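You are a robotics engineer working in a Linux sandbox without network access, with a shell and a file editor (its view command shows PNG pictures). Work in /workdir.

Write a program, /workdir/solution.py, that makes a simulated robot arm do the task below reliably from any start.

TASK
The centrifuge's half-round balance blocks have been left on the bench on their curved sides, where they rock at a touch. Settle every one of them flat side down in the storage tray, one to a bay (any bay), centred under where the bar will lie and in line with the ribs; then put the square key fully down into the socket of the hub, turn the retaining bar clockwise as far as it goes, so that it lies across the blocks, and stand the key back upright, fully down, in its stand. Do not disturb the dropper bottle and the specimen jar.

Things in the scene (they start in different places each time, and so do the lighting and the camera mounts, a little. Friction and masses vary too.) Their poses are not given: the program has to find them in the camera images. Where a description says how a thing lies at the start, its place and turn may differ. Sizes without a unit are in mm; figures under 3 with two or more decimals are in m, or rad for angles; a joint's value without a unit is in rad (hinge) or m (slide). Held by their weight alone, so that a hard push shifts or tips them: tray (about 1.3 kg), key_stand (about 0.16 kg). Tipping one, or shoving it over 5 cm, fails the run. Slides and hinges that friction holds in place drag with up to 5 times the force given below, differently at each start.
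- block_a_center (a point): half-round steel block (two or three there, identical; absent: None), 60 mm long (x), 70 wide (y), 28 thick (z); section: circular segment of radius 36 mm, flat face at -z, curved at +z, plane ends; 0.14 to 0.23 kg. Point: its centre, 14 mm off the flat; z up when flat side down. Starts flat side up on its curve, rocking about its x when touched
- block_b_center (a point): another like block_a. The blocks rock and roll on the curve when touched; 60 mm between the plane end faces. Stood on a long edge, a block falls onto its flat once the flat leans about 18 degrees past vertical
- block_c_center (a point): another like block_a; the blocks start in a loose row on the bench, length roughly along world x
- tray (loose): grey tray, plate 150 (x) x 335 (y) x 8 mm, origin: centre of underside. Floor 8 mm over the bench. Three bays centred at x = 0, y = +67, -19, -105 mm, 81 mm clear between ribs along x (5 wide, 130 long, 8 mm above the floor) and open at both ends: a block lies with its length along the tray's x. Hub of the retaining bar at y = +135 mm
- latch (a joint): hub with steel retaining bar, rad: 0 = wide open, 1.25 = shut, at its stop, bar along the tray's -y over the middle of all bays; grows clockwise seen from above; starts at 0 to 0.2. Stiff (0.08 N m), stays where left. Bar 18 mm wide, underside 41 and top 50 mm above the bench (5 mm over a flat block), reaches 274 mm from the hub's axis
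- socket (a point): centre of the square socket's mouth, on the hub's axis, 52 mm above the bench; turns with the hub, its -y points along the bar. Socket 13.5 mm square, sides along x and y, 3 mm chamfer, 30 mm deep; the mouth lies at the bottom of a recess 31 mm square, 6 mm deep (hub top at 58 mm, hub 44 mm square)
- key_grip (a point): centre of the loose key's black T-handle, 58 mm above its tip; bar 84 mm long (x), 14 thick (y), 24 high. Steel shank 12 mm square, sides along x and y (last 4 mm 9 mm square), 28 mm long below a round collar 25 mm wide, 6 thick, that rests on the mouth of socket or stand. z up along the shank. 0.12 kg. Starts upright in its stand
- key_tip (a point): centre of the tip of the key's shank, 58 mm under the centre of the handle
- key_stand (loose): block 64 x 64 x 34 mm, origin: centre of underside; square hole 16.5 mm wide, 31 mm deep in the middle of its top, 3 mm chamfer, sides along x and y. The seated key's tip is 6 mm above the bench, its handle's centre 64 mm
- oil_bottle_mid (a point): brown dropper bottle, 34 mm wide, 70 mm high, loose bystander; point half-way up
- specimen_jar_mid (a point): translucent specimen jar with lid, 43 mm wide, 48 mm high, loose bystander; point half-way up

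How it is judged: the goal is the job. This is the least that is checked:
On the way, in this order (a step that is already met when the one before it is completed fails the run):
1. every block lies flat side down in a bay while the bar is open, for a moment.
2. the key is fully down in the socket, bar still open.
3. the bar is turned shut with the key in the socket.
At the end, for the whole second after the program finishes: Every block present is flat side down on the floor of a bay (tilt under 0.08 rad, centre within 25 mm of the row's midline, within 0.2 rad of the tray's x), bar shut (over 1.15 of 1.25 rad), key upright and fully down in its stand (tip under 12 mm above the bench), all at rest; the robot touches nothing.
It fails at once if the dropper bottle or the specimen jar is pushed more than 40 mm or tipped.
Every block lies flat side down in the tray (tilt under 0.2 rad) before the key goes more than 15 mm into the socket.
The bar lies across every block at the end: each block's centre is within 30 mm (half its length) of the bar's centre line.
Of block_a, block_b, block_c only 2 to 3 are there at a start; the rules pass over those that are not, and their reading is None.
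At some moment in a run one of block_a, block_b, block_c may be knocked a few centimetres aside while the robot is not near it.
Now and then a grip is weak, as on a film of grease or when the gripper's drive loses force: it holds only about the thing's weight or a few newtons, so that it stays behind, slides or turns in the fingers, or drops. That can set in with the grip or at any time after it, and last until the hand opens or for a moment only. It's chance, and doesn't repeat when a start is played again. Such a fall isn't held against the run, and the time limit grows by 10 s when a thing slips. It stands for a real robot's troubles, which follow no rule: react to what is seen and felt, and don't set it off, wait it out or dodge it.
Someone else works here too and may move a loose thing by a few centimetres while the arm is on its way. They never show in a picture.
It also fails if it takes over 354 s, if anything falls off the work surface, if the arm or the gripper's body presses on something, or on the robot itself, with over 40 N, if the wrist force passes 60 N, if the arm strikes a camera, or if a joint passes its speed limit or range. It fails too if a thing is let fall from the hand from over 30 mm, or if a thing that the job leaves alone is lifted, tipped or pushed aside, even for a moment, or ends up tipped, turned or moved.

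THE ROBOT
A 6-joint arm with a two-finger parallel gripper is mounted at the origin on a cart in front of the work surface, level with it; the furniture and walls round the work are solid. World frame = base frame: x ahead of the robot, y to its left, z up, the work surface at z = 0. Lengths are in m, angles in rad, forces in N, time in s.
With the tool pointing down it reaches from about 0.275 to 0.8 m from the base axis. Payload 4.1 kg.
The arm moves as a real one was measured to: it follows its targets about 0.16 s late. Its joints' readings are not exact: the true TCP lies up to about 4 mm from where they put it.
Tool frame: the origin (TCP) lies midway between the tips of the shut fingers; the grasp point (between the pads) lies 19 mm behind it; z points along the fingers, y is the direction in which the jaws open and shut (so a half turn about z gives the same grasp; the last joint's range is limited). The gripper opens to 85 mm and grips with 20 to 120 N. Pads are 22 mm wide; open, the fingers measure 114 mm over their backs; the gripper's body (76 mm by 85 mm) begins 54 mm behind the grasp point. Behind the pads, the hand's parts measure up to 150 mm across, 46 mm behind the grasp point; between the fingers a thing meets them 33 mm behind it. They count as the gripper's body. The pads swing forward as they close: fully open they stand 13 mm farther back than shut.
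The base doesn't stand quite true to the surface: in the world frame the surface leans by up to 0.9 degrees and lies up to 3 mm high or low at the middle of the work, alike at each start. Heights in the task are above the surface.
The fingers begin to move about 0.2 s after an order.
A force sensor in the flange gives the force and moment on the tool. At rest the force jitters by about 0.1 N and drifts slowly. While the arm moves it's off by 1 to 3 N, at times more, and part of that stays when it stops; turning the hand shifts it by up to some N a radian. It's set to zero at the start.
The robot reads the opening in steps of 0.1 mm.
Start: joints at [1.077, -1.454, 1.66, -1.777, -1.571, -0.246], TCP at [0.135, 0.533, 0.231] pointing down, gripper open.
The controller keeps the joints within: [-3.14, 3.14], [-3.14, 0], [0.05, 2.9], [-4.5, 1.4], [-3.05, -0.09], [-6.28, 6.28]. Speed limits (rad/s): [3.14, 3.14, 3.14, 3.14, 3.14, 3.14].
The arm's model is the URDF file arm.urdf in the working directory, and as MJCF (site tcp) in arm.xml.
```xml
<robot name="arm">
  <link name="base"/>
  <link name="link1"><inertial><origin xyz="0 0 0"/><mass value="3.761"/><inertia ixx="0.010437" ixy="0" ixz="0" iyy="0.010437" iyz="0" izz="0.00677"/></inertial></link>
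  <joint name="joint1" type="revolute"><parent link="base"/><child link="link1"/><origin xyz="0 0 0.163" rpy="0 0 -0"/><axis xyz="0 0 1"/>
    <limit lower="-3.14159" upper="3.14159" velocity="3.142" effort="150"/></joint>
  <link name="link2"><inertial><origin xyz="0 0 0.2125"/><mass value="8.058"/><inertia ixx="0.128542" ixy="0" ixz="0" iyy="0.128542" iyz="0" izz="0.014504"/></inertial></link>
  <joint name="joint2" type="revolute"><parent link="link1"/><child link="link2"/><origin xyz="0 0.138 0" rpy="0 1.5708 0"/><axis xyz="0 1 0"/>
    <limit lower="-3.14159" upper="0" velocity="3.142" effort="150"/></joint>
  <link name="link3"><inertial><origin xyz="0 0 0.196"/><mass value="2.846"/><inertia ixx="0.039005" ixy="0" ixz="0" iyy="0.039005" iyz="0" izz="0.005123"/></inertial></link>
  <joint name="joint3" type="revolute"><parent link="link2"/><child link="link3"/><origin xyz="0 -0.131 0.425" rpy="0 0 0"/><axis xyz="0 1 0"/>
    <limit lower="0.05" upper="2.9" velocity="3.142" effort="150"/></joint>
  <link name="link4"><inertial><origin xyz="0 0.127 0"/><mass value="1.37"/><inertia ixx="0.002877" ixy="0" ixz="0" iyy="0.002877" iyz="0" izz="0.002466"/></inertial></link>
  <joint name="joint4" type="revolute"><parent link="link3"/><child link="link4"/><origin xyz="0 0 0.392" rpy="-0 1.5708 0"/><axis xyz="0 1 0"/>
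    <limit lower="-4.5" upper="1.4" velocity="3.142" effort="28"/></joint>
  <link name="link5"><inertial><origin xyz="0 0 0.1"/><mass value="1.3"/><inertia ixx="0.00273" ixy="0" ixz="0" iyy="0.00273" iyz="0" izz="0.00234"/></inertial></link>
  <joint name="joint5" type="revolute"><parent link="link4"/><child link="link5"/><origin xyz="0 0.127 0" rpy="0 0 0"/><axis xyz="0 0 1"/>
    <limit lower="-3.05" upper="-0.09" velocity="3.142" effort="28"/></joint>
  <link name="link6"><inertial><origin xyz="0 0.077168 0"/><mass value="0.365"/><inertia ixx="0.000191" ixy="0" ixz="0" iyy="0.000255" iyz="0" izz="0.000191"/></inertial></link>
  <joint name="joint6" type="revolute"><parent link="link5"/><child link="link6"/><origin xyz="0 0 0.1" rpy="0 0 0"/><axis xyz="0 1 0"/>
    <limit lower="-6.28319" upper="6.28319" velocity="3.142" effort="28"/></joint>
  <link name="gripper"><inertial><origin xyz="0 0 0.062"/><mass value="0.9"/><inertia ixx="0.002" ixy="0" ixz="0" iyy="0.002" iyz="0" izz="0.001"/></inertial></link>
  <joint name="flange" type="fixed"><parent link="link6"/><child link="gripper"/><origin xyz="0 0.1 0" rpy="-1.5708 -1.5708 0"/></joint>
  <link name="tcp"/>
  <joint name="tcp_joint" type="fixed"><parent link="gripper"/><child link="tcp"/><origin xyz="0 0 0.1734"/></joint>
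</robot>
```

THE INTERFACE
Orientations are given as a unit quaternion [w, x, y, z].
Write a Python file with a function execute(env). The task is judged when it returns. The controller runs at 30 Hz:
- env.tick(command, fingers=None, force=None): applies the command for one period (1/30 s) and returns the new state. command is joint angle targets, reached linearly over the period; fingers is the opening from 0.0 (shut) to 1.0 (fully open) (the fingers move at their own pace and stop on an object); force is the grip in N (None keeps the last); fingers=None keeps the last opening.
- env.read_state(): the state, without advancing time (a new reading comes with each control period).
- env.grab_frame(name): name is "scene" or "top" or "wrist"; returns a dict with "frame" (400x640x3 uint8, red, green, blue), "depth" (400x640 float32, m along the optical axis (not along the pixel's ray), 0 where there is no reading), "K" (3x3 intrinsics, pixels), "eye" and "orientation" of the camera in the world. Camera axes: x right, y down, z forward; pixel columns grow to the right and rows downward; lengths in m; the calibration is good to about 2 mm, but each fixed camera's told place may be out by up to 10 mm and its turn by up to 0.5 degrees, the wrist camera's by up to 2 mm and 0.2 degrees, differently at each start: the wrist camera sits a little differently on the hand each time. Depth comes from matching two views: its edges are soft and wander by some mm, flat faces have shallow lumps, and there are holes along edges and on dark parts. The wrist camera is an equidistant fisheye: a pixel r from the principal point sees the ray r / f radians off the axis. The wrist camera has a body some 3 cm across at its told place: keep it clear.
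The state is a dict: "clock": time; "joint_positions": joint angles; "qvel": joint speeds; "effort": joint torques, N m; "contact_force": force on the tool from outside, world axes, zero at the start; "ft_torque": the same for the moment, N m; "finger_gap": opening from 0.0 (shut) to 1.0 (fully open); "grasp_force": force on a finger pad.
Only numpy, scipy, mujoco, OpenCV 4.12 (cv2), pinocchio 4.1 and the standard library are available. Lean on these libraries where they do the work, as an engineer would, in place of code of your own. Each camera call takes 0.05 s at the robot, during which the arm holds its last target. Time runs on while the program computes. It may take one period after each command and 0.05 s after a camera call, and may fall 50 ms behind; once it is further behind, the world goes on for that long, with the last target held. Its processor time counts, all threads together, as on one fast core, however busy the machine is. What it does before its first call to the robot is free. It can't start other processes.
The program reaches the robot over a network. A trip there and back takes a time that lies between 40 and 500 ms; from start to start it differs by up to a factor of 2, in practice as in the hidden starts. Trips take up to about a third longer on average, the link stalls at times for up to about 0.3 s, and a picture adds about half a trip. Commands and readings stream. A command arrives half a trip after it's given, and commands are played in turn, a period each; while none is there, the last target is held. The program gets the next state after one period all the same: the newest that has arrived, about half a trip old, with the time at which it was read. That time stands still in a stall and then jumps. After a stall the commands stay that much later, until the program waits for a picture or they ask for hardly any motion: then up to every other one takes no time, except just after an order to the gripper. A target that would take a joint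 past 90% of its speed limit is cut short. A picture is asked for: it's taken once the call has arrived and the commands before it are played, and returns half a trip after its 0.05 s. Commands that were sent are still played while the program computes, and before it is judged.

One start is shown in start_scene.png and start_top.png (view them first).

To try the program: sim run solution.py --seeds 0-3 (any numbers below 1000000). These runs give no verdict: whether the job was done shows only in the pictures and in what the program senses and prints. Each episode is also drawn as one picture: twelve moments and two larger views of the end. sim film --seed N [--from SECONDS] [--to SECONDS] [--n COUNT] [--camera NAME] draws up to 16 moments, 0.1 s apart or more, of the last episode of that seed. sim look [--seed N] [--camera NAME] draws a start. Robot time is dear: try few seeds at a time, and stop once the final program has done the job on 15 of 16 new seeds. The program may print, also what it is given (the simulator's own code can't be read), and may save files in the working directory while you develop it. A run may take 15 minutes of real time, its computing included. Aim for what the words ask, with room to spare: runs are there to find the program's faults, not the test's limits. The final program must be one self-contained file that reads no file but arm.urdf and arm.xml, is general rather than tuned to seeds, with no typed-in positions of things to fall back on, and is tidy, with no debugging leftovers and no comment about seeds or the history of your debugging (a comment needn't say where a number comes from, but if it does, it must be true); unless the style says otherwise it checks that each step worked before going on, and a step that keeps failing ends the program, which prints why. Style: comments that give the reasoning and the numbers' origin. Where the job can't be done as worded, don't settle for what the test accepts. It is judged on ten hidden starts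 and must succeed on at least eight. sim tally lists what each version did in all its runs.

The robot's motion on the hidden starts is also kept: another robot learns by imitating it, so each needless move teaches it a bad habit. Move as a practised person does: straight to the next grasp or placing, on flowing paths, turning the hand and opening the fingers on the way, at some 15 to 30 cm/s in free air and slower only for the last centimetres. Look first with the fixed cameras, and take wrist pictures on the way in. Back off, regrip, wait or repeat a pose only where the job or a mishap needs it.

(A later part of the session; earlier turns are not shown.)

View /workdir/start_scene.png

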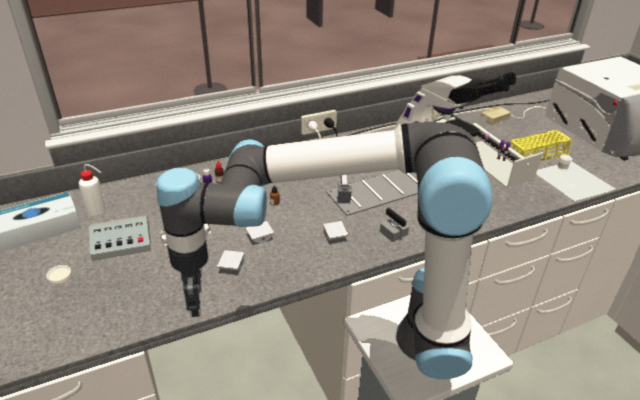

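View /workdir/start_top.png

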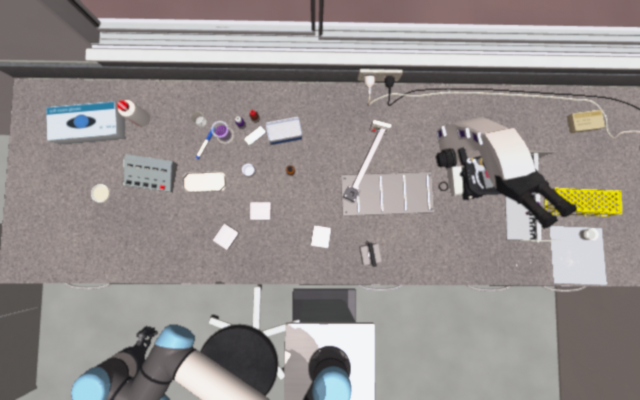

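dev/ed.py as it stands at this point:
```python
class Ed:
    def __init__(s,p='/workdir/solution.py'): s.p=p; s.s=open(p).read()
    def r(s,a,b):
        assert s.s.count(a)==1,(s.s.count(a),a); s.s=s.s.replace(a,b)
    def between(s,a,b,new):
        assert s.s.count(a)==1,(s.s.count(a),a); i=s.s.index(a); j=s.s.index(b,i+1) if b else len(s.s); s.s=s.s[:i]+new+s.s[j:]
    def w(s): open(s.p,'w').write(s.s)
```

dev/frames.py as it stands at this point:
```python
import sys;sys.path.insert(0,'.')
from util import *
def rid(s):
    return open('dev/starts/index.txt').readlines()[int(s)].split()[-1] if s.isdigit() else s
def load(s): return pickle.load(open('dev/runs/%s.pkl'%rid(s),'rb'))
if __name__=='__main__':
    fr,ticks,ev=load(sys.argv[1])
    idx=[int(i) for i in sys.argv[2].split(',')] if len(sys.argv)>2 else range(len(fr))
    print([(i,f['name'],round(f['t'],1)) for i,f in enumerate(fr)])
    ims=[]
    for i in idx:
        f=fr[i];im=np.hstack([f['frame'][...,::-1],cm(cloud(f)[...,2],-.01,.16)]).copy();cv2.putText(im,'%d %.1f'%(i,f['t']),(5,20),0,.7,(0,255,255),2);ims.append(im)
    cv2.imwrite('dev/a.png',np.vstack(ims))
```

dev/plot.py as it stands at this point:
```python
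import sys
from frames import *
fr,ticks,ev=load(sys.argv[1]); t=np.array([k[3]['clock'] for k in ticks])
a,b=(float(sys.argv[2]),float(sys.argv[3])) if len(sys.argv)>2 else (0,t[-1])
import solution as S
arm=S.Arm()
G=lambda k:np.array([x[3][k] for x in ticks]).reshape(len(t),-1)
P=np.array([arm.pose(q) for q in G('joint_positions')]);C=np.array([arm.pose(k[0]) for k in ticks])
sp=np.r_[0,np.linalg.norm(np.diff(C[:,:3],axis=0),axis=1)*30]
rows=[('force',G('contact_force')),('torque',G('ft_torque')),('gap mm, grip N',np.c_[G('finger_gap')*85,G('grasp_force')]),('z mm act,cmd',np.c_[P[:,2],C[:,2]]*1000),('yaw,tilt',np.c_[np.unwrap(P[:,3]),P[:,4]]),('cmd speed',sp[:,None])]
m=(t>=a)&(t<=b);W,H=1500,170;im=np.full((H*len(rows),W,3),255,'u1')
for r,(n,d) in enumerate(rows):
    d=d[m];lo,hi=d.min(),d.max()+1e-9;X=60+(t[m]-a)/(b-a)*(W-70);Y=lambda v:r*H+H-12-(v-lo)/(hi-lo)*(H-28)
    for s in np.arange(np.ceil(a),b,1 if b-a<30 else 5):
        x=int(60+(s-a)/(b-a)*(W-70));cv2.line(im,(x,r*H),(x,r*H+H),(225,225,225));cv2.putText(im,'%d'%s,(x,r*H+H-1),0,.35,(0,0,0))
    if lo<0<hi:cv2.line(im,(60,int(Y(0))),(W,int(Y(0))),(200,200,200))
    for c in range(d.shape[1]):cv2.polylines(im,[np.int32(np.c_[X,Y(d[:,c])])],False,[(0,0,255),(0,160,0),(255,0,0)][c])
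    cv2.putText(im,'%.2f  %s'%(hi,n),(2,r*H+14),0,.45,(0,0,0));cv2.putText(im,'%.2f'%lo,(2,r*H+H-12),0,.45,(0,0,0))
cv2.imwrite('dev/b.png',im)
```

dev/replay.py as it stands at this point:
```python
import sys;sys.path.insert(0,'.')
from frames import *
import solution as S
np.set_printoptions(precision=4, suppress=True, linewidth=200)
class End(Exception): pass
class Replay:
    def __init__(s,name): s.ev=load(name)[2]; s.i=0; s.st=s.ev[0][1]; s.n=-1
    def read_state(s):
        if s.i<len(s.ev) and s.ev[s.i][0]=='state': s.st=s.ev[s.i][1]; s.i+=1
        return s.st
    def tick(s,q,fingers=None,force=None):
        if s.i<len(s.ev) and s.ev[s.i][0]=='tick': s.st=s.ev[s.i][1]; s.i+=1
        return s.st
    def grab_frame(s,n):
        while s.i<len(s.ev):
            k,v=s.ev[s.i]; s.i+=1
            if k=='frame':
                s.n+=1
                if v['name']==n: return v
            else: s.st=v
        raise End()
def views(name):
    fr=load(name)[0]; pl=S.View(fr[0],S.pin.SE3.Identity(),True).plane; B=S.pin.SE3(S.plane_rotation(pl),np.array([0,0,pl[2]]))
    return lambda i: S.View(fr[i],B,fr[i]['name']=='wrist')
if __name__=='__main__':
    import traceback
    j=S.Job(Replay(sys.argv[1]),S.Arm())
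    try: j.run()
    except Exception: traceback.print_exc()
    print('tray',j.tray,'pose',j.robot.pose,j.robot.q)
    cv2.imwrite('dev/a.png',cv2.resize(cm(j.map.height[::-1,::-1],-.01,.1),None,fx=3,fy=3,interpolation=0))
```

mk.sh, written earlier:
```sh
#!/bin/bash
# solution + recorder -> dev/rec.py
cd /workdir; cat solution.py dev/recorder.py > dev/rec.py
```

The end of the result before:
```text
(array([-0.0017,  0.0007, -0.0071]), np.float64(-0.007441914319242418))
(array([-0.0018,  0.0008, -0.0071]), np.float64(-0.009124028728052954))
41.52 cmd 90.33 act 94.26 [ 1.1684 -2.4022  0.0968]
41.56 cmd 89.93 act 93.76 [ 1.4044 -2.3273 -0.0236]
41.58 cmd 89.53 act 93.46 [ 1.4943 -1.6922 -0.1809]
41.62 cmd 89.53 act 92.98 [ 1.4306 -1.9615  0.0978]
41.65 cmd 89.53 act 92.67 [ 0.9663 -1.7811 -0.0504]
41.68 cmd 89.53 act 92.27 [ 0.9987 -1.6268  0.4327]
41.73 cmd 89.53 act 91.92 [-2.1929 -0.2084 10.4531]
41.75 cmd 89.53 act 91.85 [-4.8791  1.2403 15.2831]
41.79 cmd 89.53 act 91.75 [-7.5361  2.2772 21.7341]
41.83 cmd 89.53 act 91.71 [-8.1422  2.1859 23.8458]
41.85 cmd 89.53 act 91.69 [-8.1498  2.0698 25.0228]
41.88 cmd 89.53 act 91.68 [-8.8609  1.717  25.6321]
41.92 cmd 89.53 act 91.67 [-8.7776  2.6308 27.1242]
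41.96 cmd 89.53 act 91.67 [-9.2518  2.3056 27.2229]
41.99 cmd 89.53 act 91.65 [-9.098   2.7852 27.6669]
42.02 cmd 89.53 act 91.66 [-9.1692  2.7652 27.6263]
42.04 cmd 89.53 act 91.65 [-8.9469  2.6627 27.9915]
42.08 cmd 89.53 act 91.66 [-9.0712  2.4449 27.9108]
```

```bash
cd /workdir; cat > dev/e4.py <<'E'
from ed import Ed
e=Ed()
e.r("STIFFNESS = 30e3 ","STIFFNESS = 50e3 ")
e.r('''        rest = self.force[2]
        while self.pose[2] > z:
''','''        rest, waited = self.force[2], 0.0
        while waited < 0.6:                                 # the last readings come that much later
            waited += DT * (self.pose[2] <= z)
''')
e.r("seat[2] - 3 * MM,","seat[2] - 1.5 * MM,")
e.r("[4, 8, 19, 22], [5, 32, 32, 12]) * MM, 8)","[2, 6, 18, 21], [8, 32, 32, 12]) * MM, 7)")
e.r('''        if met is None:                                     # the last readings are still on their way
            robot.move((seat, NEAR))
''','')
e.w()
E
python3 dev/e4.py; dev/mk.sh; sim run dev/rec.py --seeds 1,4
```

```text
seed 1: ran (58.45 s, 0.48 s of it while the program computed)
  peaks (forces smoothed over 0.04 s; joint_speed as a share of its limit): {'wrist_N': 37.19, 'joint_speed': 0.72}; upsets: ['block_b knocked at 42.5 s']
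  printed:
    0.0 plan 0.8325 [0.5172 0.2452 0.0234 3.1924 0.9076] [ 0.5302  0.2209  0.0434  2.407  -1.2566]
    3.2 seen curve [ 0.0093 -0.0083 -0.0006] -0.044 [-0.004  -0.0284 -0.9996]
    10.1 landed flat [0.0009 0.0011] 0.0138 0.0209
    14.1 held [-0. -0.] 0.0001 1.0
    16.0 laid [-0.0002  0.0035] 0.0218 -0.0069 0.9986
    16.0 plan 1.0714 [0.509  0.4496 0.023  4.1524 0.9076] [ 0.5159  0.4356  0.0434  2.5816 -1.2566]
    18.9 seen curve [ 0.0108 -0.0124 -0.0004] 0.032 [-0.0075 -0.0357 -0.9993]
    25.6 landed flat [-0.0024  0.003 ] 0.0138 -0.0044
    30.8 held [0.0002 0.    ] 0.0 1.0
    32.7 laid [ 0.0002 -0.0003] 0.0218 -0.0018 0.9983
    35.1 key 0.0097 [ 0.014 -0.01  -0.225]
    35.1 stand 0.1227 [-0.006 -0.002  0.025]
    39.0 in hand [-0.0006 -0.001  -0.0067] -0.0115
    39.0 bay 0.067 0.0
    39.0 bay -0.019 0.0
    39.0 hub [-0.0001 -0.0011] 1.1933
    41.4 seated 0.0224 0.0224 [-10.5125   1.4709  18.5154]
    41.4 Mishap: the key does not go down the hole.
    42.9 in hand [-0.0003 -0.0011 -0.0069] -0.0021
    42.9 bay 0.067 0.0
    42.9 bay -0.019 0.1917
    42.9 hub [ 0.    -0.001] 1.1896
    46.6 seated None -0.0015 [-8.2102  0.9642  4.1674]
    49.5 turned True -0.2041 -0.1512 0.1705 0.3885
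    50.1 hub [-0.0001 -0.0006] 0.005
    52.2 in hand [-0.0004 -0.0009 -0.0068] -0.0007
    52.2 stand 0.0321 [0.002 0.    0.1  ]
    55.6 seated -0.0005 -0.0005 [-7.3862 10.9616 10.3784]
    56.7 stowed [0.0757 0.0753 0.0758 0.0754 0.0757 0.0757 0.0762 0.0757 0.0755 0.0755 0.0758 0.0758 0.0755]
    56.7 Done: the blocks lie in the tray, the bar is shut and the key is in its stand.
    rec 0.427553
seed 4: ran (69.94 s, 0.73 s of it while the program computed)
  peaks (forces smoothed over 0.04 s; joint_speed as a share of its limit): {'wrist_N': 27.18, 'joint_speed': 0.71}
  printed:
    0.0 plan 0.5126 [0.4548 0.0688 0.0234 1.6508 0.9076] [ 0.5308  0.0808  0.0434  1.6508 -1.2566]
    3.2 seen curve [ 0.0063 -0.0114 -0.0008] -0.0277 [ 0.0066  0.0341 -0.9994]
    9.7 landed flat [0.0003 0.009 ] 0.014 0.0019
    13.6 held [-0.0001 -0.    ] 0.0002 0.9983
    15.5 laid [-0.      0.0027] 0.0219 -0.0018 0.9986
    15.5 plan 0.6719 [ 0.5007  0.3033  0.0234  2.9308 -1.117 ] [0.513  0.281  0.0434 2.9308 1.0472]
    18.3 seen curve [ 0.0026 -0.0081 -0.0006] 0.0164 [-0.0033 -0.0322 -0.9995]
    24.7 landed flat [-0.0014  0.0016] 0.0139 -0.0003
    29.7 held [ 0.0002 -0.    ] 0.0004 1.0
    31.5 laid [-0.0001  0.0001] 0.022 -0.0024 1.0
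    31.5 plan 1.1295 [0.6095 0.1526 0.023  4.2324 0.9076] [ 0.6155  0.1142  0.0434  2.6616 -1.2566]
    34.7 seen curve [ 0.0058 -0.0076 -0.0004] -0.002 [-0.0062 -0.0397 -0.9992]
    41.7 landed flat [0.002  0.0023] 0.014 0.0319
    46.4 held [ 0.0002 -0.    ] 0.0005 1.0
    48.4 laid [0.0003 0.0002] 0.022 0.0009 0.9984
    50.6 key 0.0145 [ 0.006 -0.014 -0.125]
    50.6 stand 0.1589 [-0.002 -0.004  0.075]
    54.2 in hand [-0.0007  0.0004 -0.0078] -0.009
    54.2 bay 0.067 0.125
    54.2 bay -0.105 0.3
    54.2 bay -0.019 0.2375
    54.2 hub [-0.0003  0.0001] 1.1311
    57.8 seated 0.0002 0.0002 [-4.3458  2.7884 14.3842]
    61.0 turned True -0.2555 -0.1918 0.4071 0.6212
    61.6 hub [-0.0001  0.0005] -0.0
    63.6 in hand [-0.0006  0.0004 -0.0078] -0.0035
    63.6 stand 0.0429 [ 0.    -0.002 -0.025]
    67.0 seated -0.0001 -0.0001 [-3.3829  4.847  18.2997]
    68.2 stowed [0.0758 0.0759 0.0759 0.0761 0.0759 0.0758 0.0761 0.0761 0.0762 0.076  0.076  0.0759 0.0761]
    68.2 Done: the blocks lie in the tray, the bar is shut and the key is in its stand.
    rec 0.430624
seed 1 drawn, picture: /workdir/pics/film_26_1.png
seed 4 drawn, picture: /workdir/pics/film_26_4.png
2 run
```

View /workdir/pics/film_26_1.png

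```bash
cd /workdir; python3 dev/frames.py 1 12,13,14,15,16; python3 dev/plot.py 1 34 58
```

View /workdir/dev/a.png

View /workdir/dev/b.png

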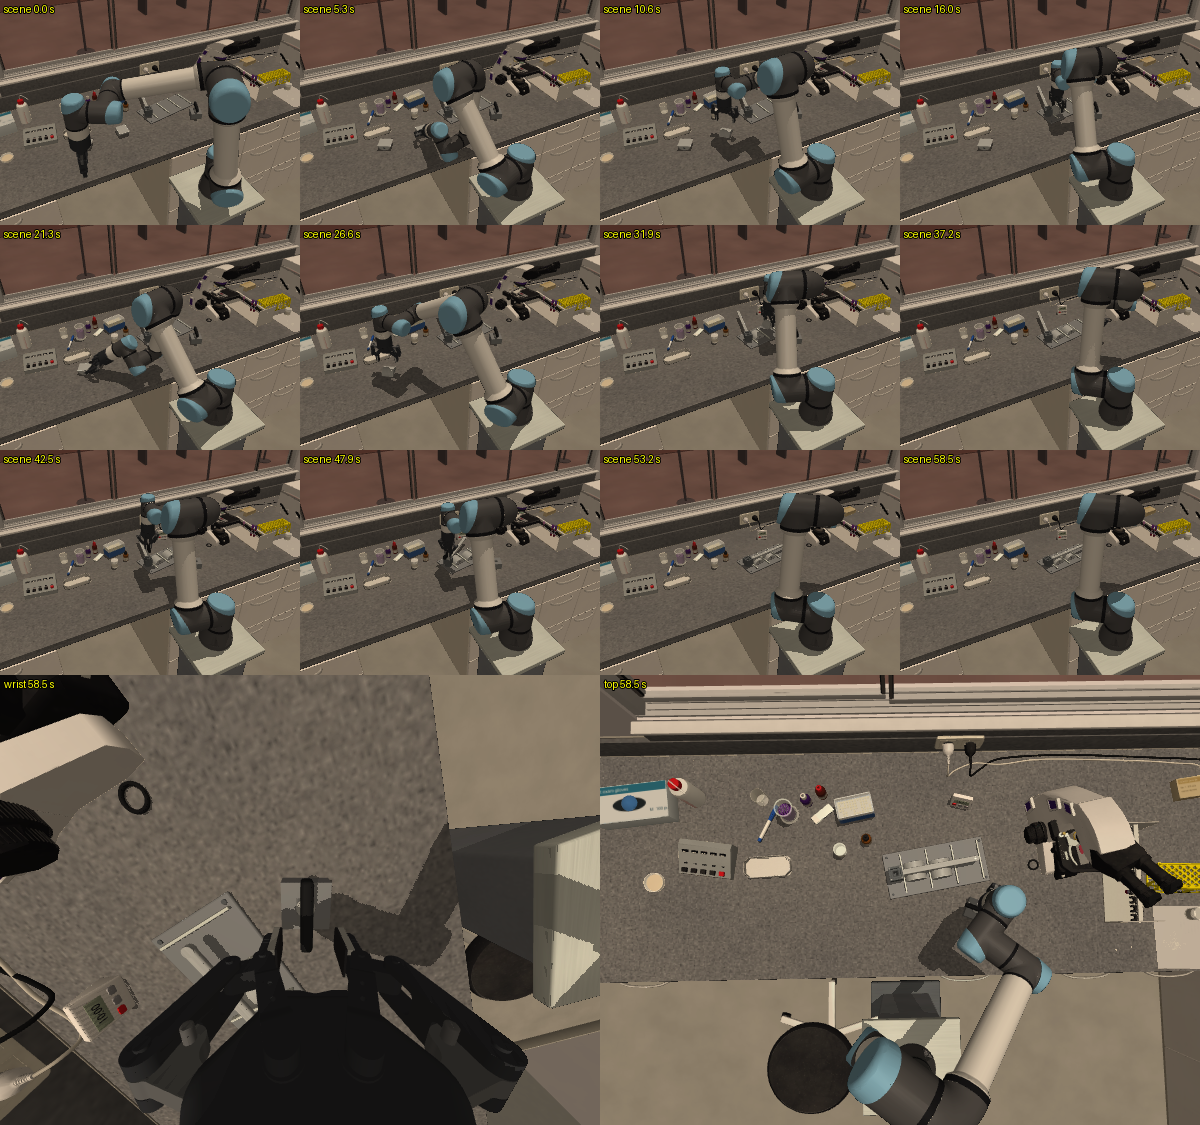

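```text
[(0, 'wrist', 0), (1, 'top', 0), (2, 'wrist', 3.2), (3, 'wrist', 10.1), (4, 'wrist', 14.1), (5, 'top', 15.5), (6, 'wrist', 16.0), (7, 'wrist', 18.9), (8, 'wrist', 25.6), (9, 'wrist', 30.8), (10, 'wrist', 32.7), (11, 'wrist', 35.1), (12, 'wrist', 39.0), (13, 'wrist', 42.9), (14, 'wrist', 50.1), (15, 'wrist', 52.2), (16, 'wrist', 56.7)]
```

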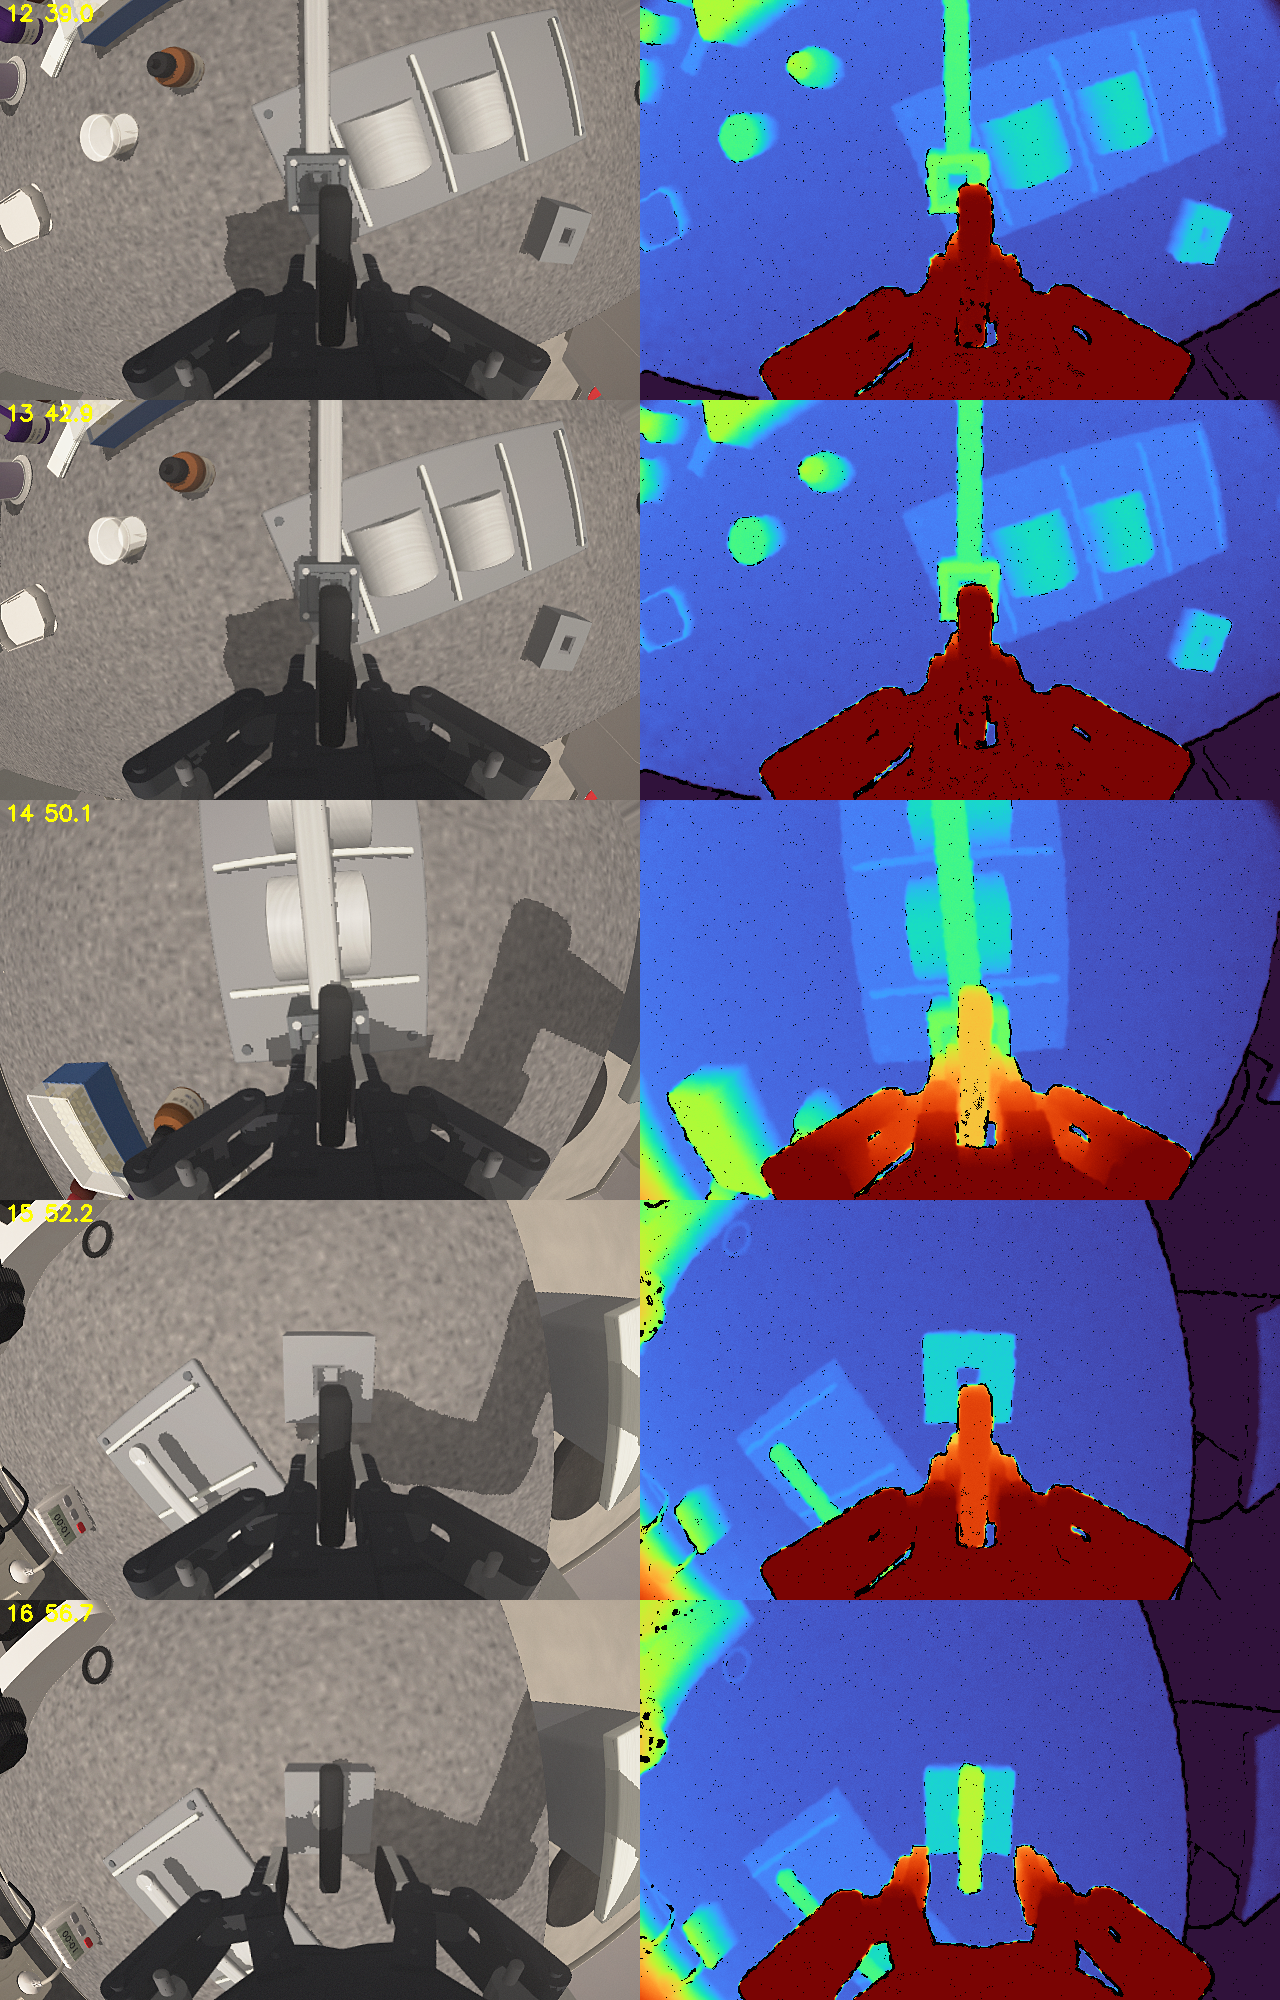

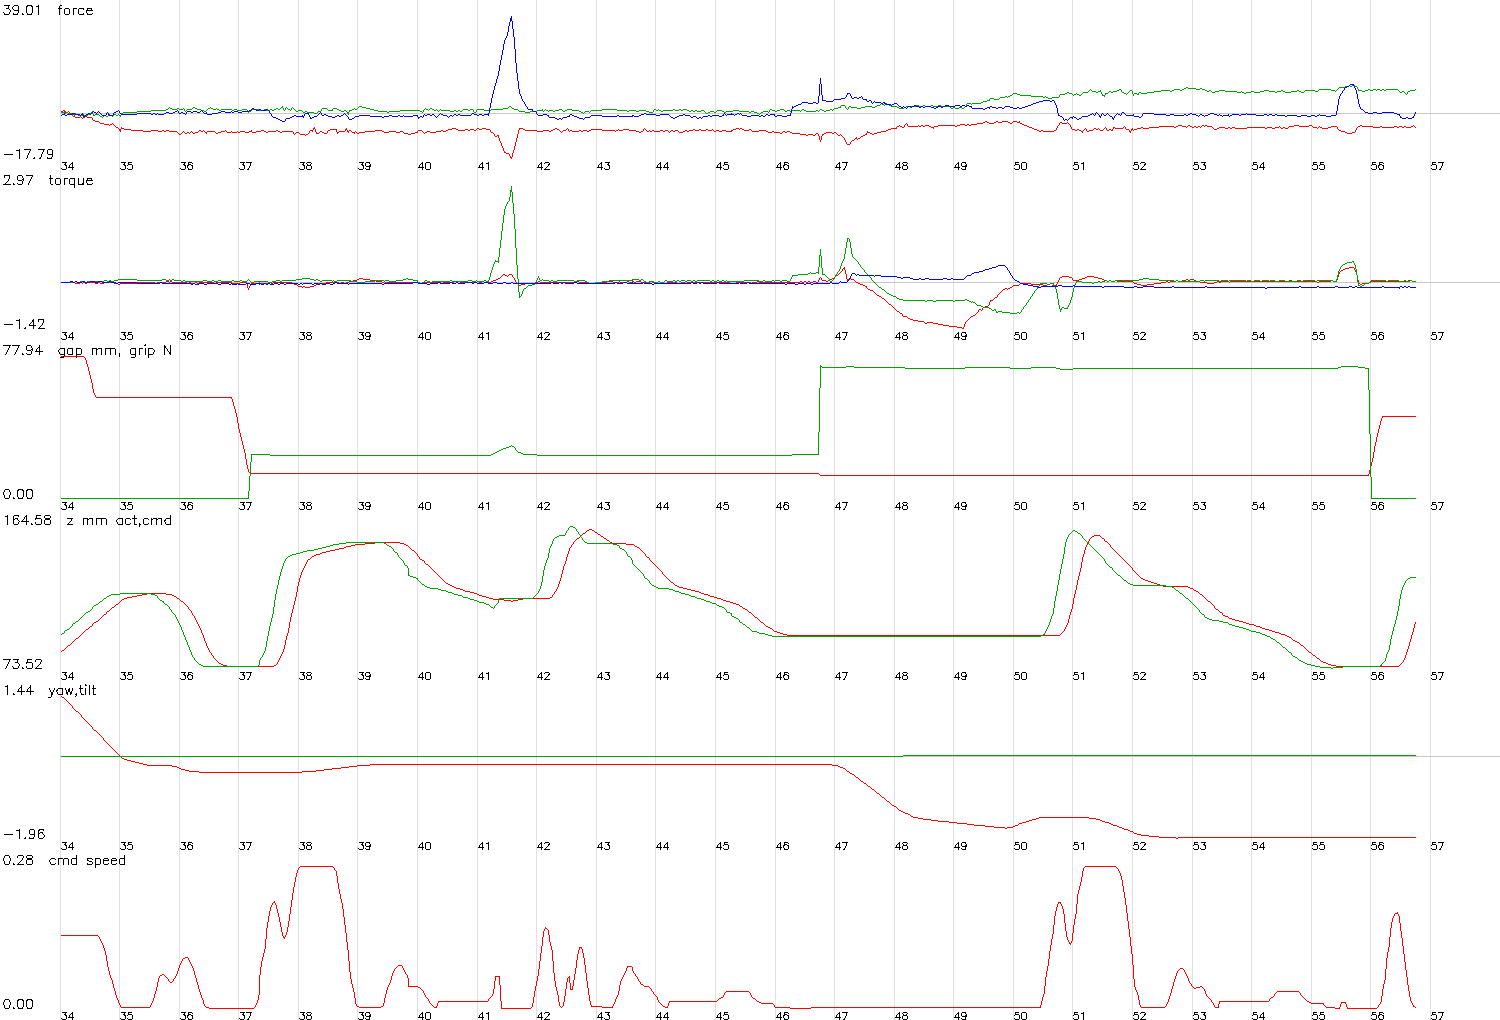

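```bash
cd /workdir; cat > dev/t5.py <<'E'
from replay import *
def offsets(view,model,frame,reach=.006):
    MM=1e-3;top,level=model[:,4],model[:,5];overhead=S.spread(view.height,7)
    xy,normal=S.to_bench(frame,model[:,:2]),model[:,2:4]@S.rot2(frame[2]).T
    facing=np.sum((view.eye[:2]-xy)*normal,1)>0;steps=S.span(reach,.5*MM)
    probes=np.dstack([xy[:,None]+steps[:,None]*normal[:,None],np.repeat(np.where(facing,level,top)[:,None],len(steps),1)])
    over=view.sample(view.height,probes)-level[:,None];clear=view.sample(overhead,probes)<top[:,None]+8*MM
    drops=(over[:,:-1]>0)&(over[:,1:]<=0)&clear[:,:-1];rows=np.flatnonzero(drops.any(1))
    k=np.argmin(np.where(drops[rows],np.abs(steps[:-1]),1),1)
    off=steps[k]+.5*MM*over[rows,k]/(over[rows,k]-over[rows,k+1]);g={}
    for r,o in zip(rows,off):
        m=model[r];g.setdefault(('%+dx%.0f'%(m[2],m[0]*1e3) if m[2] else '%+dy%.0f'%(m[3],m[1]*1e3))+('F' if facing[r] else ''),[]).append(o*1e3)
    return ' '.join('%s:%.1f(%d)'%(k,np.median(v),len(v)) for k,v in g.items() if len(v)>2)
for seed in sys.argv[1:]:
    tr=S.trace
    def T(view,model,frame,what,**k):
        f=tr(view,model,frame,what,**k);print(what,f,S.hub_of(f) if what=='tray' else '',offsets(view,model,f));return f
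    S.trace=T;S.print=lambda *a:None
    try:S.Job(Replay(seed),S.Arm()).run()
    except End:pass
    S.trace=tr
E
python3 dev/t5.py 1 4
```

```text
tray [ 0.6448 -0.0914  0.1809] [0.6205 0.0414] +1y168:-1.2(23) -1x-75:-1.7(20) +1x75:-1.7(17) -1y106:-0.9(6) +1y114F:-0.9(5)
tray [ 0.6452 -0.0918  0.1825] [0.6207 0.0409] +1y168:-1.1(20) -1x-75:-1.6(20) +1x75:-1.7(14) -1y106:-0.8(5) +1y114F:-1.2(3) -1y20:-0.6(18) +1y28F:-0.6(19)
tray [ 0.6453 -0.0922  0.1812] [0.621  0.0406] -1x-75:-1.7(32) +1x75:-1.5(26) -1y106F:-0.7(22) +1y114:-1.3(17) -1y20:-1.2(23) +1y28F:-0.9(23)
tray [ 0.6451 -0.0921  0.1813] [0.6207 0.0407] -1x-75:-1.8(26) +1x75:-1.7(25) -1y106F:-0.5(17) -1y20:-1.0(23) +1y28F:-1.1(23) -1y-66:-0.6(18) +1y-58F:-0.6(19)
key [ 0.5033 -0.2136 -0.383 ]  -1y-7:-0.8(66) +1y7F:-0.8(66) +1x42F:-0.7(17)
stand [ 0.5033 -0.2142 -0.3854]  -1y-32:-0.6(29) +1y32:-0.7(29) -1x-32:-0.6(16) +1x32F:-0.6(16)
key in the fingers [ 0.6     0.0403 -0.2125]  -1y-7:-0.5(18) +1y7F:-0.4(18) +1x42F:-0.3(17)
tray [ 0.6461 -0.0892  0.1799] [0.6219 0.0436] -1y-168:-2.6(24) +1y168:-1.6(15) -1x-75:-1.0(48) +1x75:-1.1(49) -1y106:-0.1(11) +1y114:-0.8(5) -1y20:-0.5(23) +1y28F:-1.4(23) -1y-66:-0.9(23) +1y-58F:-0.7(23) -1y-152:-1.2(23) +1y-144F:-0.9(23)
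hub [0.6218 0.0425 1.3732]  -1y-22F:-0.6(11) +1y22:-1.2(7) -1x-22:-0.3(8) +1x22:-0.4(19) +1y-16:-0.2(13) -1y16F:-0.2(4) +1x-16F:-0.3(5) -1x16F:-0.4(13) -1x-9:-1.3(24) +1x9:-1.1(24)
key in the fingers [ 0.6088  0.0467 -0.1976]  -1y-7:-0.6(18) +1y7F:-0.7(18) +1x42F:-0.5(17)
tray [ 0.6462 -0.0888  0.1826] [0.6217 0.0439] -1y-168:-2.9(25) +1y168:-1.8(13) -1x-75:-1.2(48) +1x75:-1.1(50) -1y106:-0.4(11) +1y114F:-1.1(5) -1y20:-0.1(12) +1y28F:-1.6(23) -1y-66:-1.1(23) +1y-58F:-0.8(23) -1y-152:-1.0(23) +1y-144F:-0.5(23)
hub [0.6217 0.0429 1.3722]  -1y-22F:-0.1(11) +1y22:-1.6(4) -1x-22:-1.0(14) +1x22:-0.8(19) +1y-16:0.1(13) +1x-16F:0.5(3) -1x16F:-0.3(13) -1x-9:-1.0(26) +1x9:-1.0(26)
tray [ 0.6455 -0.0898  0.1692] [0.6227 0.0432] +1y168:-1.9(14) -1x-75:-1.6(30) +1x75:-1.7(32) -1y106F:-0.9(18) +1y114:-1.3(17) -1y20:-1.3(11) +1y28F:-0.7(18)
hub [0.6226 0.0427 0.1742]  -1y-22F:-0.4(7) -1x-22:-0.4(11) +1x22:-0.4(9) +1y-16:-0.3(3) +1x-16F:-0.0(5) -1x16F:-0.4(6) -1x-9:-0.5(24) +1x9:-0.6(25)
key in the fingers [ 0.5148 -0.1926 -1.9483]  -1y-7:-0.5(18) +1y7F:-0.5(18) +1x42F:-0.5(17)
stand [ 0.5041 -0.2156 -0.3768]  -1y-32F:-0.3(29) +1y32:0.0(13) -1x-32:-0.8(29) +1x32:-0.6(29)
tray [ 0.6203 -0.1815 -0.1642] [ 0.6423 -0.0483] +1y168:-0.9(22) -1x-75:-1.2(20) +1x75:-1.1(17) -1y106:-0.9(7) +1y114F:-1.2(5)
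tray [ 0.6203 -0.182  -0.1633] [ 0.6422 -0.0488] +1y168:-0.7(19) -1x-75:-1.3(19) +1x75:-1.4(12) -1y106:-1.0(5) +1y114F:-1.0(3) -1y20:-0.7(8) +1y28F:-1.2(18)
tray [ 0.6202 -0.182  -0.165 ] [ 0.6424 -0.0488] -1x-75:-1.3(33) +1x75:-1.2(26) -1y106F:-0.9(21) +1y114:-1.1(16) -1y20:-1.0(23) +1y28F:-1.1(23)
tray [ 0.6202 -0.1822 -0.1628] [ 0.6421 -0.049 ] -1x-75:-1.4(26) +1x75:-1.5(23) -1y106F:-1.1(14) -1y20:-1.0(23) +1y28F:-0.9(23) -1y-66:-0.6(9) +1y-58F:-1.1(18)
tray [ 0.6202 -0.1823 -0.1645] [ 0.6423 -0.0491] -1x-75:-1.1(33) +1x75:-1.2(32) -1y20F:-1.1(23) +1y28:-1.1(23) -1y-66:-0.8(23) +1y-58F:-0.7(23)
tray [ 0.6199 -0.1824 -0.1644] [ 0.642  -0.0492] -1x-75:-1.5(25) +1x75:-1.4(25) -1y20F:-1.0(14) -1y-66:-0.9(23) +1y-58F:-0.9(23) -1y-152:-0.7(8) +1y-144F:-1.0(18)
key [ 0.4389 -0.0685  0.2928]  -1y-7:-0.8(66) +1y7F:-0.8(66) +1x42F:-0.7(17)
stand [ 0.439  -0.069   0.2985]  -1y-32:-0.4(29) +1y32:-0.5(29) -1x-32:-0.3(15) +1x32F:-0.2(17)
key in the fingers [ 0.6259 -0.0671  0.9314]  -1y-7:-0.6(18) +1y7F:-0.6(18) +1x42F:-0.5(17)
tray [ 0.6205 -0.1816 -0.1668] [ 0.6429 -0.0485] +1y168F:-0.5(25) -1x-75:-0.9(14) +1x75:-0.8(32) -1y106:-0.8(4) +1y114F:-0.9(3) -1y20:-0.9(10) +1y28F:-1.5(10)
hub [ 0.6425 -0.0484  0.9643]  -1y-22:-0.6(12) +1y22:-0.3(19) -1x-22:-0.5(3) +1x22F:-0.2(19) +1y-16F:-0.6(10) -1y16F:-0.0(13) -1x16:-0.1(13) -1x-9:-1.5(57) +1x9F:-1.5(52)
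tray [ 0.6205 -0.1821 -0.1729] [ 0.6437 -0.0492] -1y-168:-1.8(11) +1y168:-0.5(12) -1x-75:-1.3(34) +1x75F:-0.9(55) -1y106:-1.1(8) +1y114F:-0.8(7) -1y20:-0.4(17) +1y28F:-0.9(17) -1y-66:-0.4(10) +1y-58F:0.3(8) -1y-152:0.2(8) +1y-144F:-0.1(7)
hub [ 0.6435 -0.0486 -0.1729]  +1y22:-0.9(8) +1x22F:-0.3(7) +1y-16F:-0.7(4) -1y16F:0.7(5) -1x16:0.2(3) -1x-9:-1.5(57) +1x9F:-1.6(57)
key in the fingers [ 0.4255 -0.0754  0.2854]  -1y-7:-0.6(18) +1y7F:-0.4(18) +1x42F:-0.5(17)
stand [ 0.4392 -0.0692  0.2892]  -1y-32:-0.4(29) +1y32:-0.4(29) -1x-32:-0.6(11) +1x32F:-0.3(29)
```

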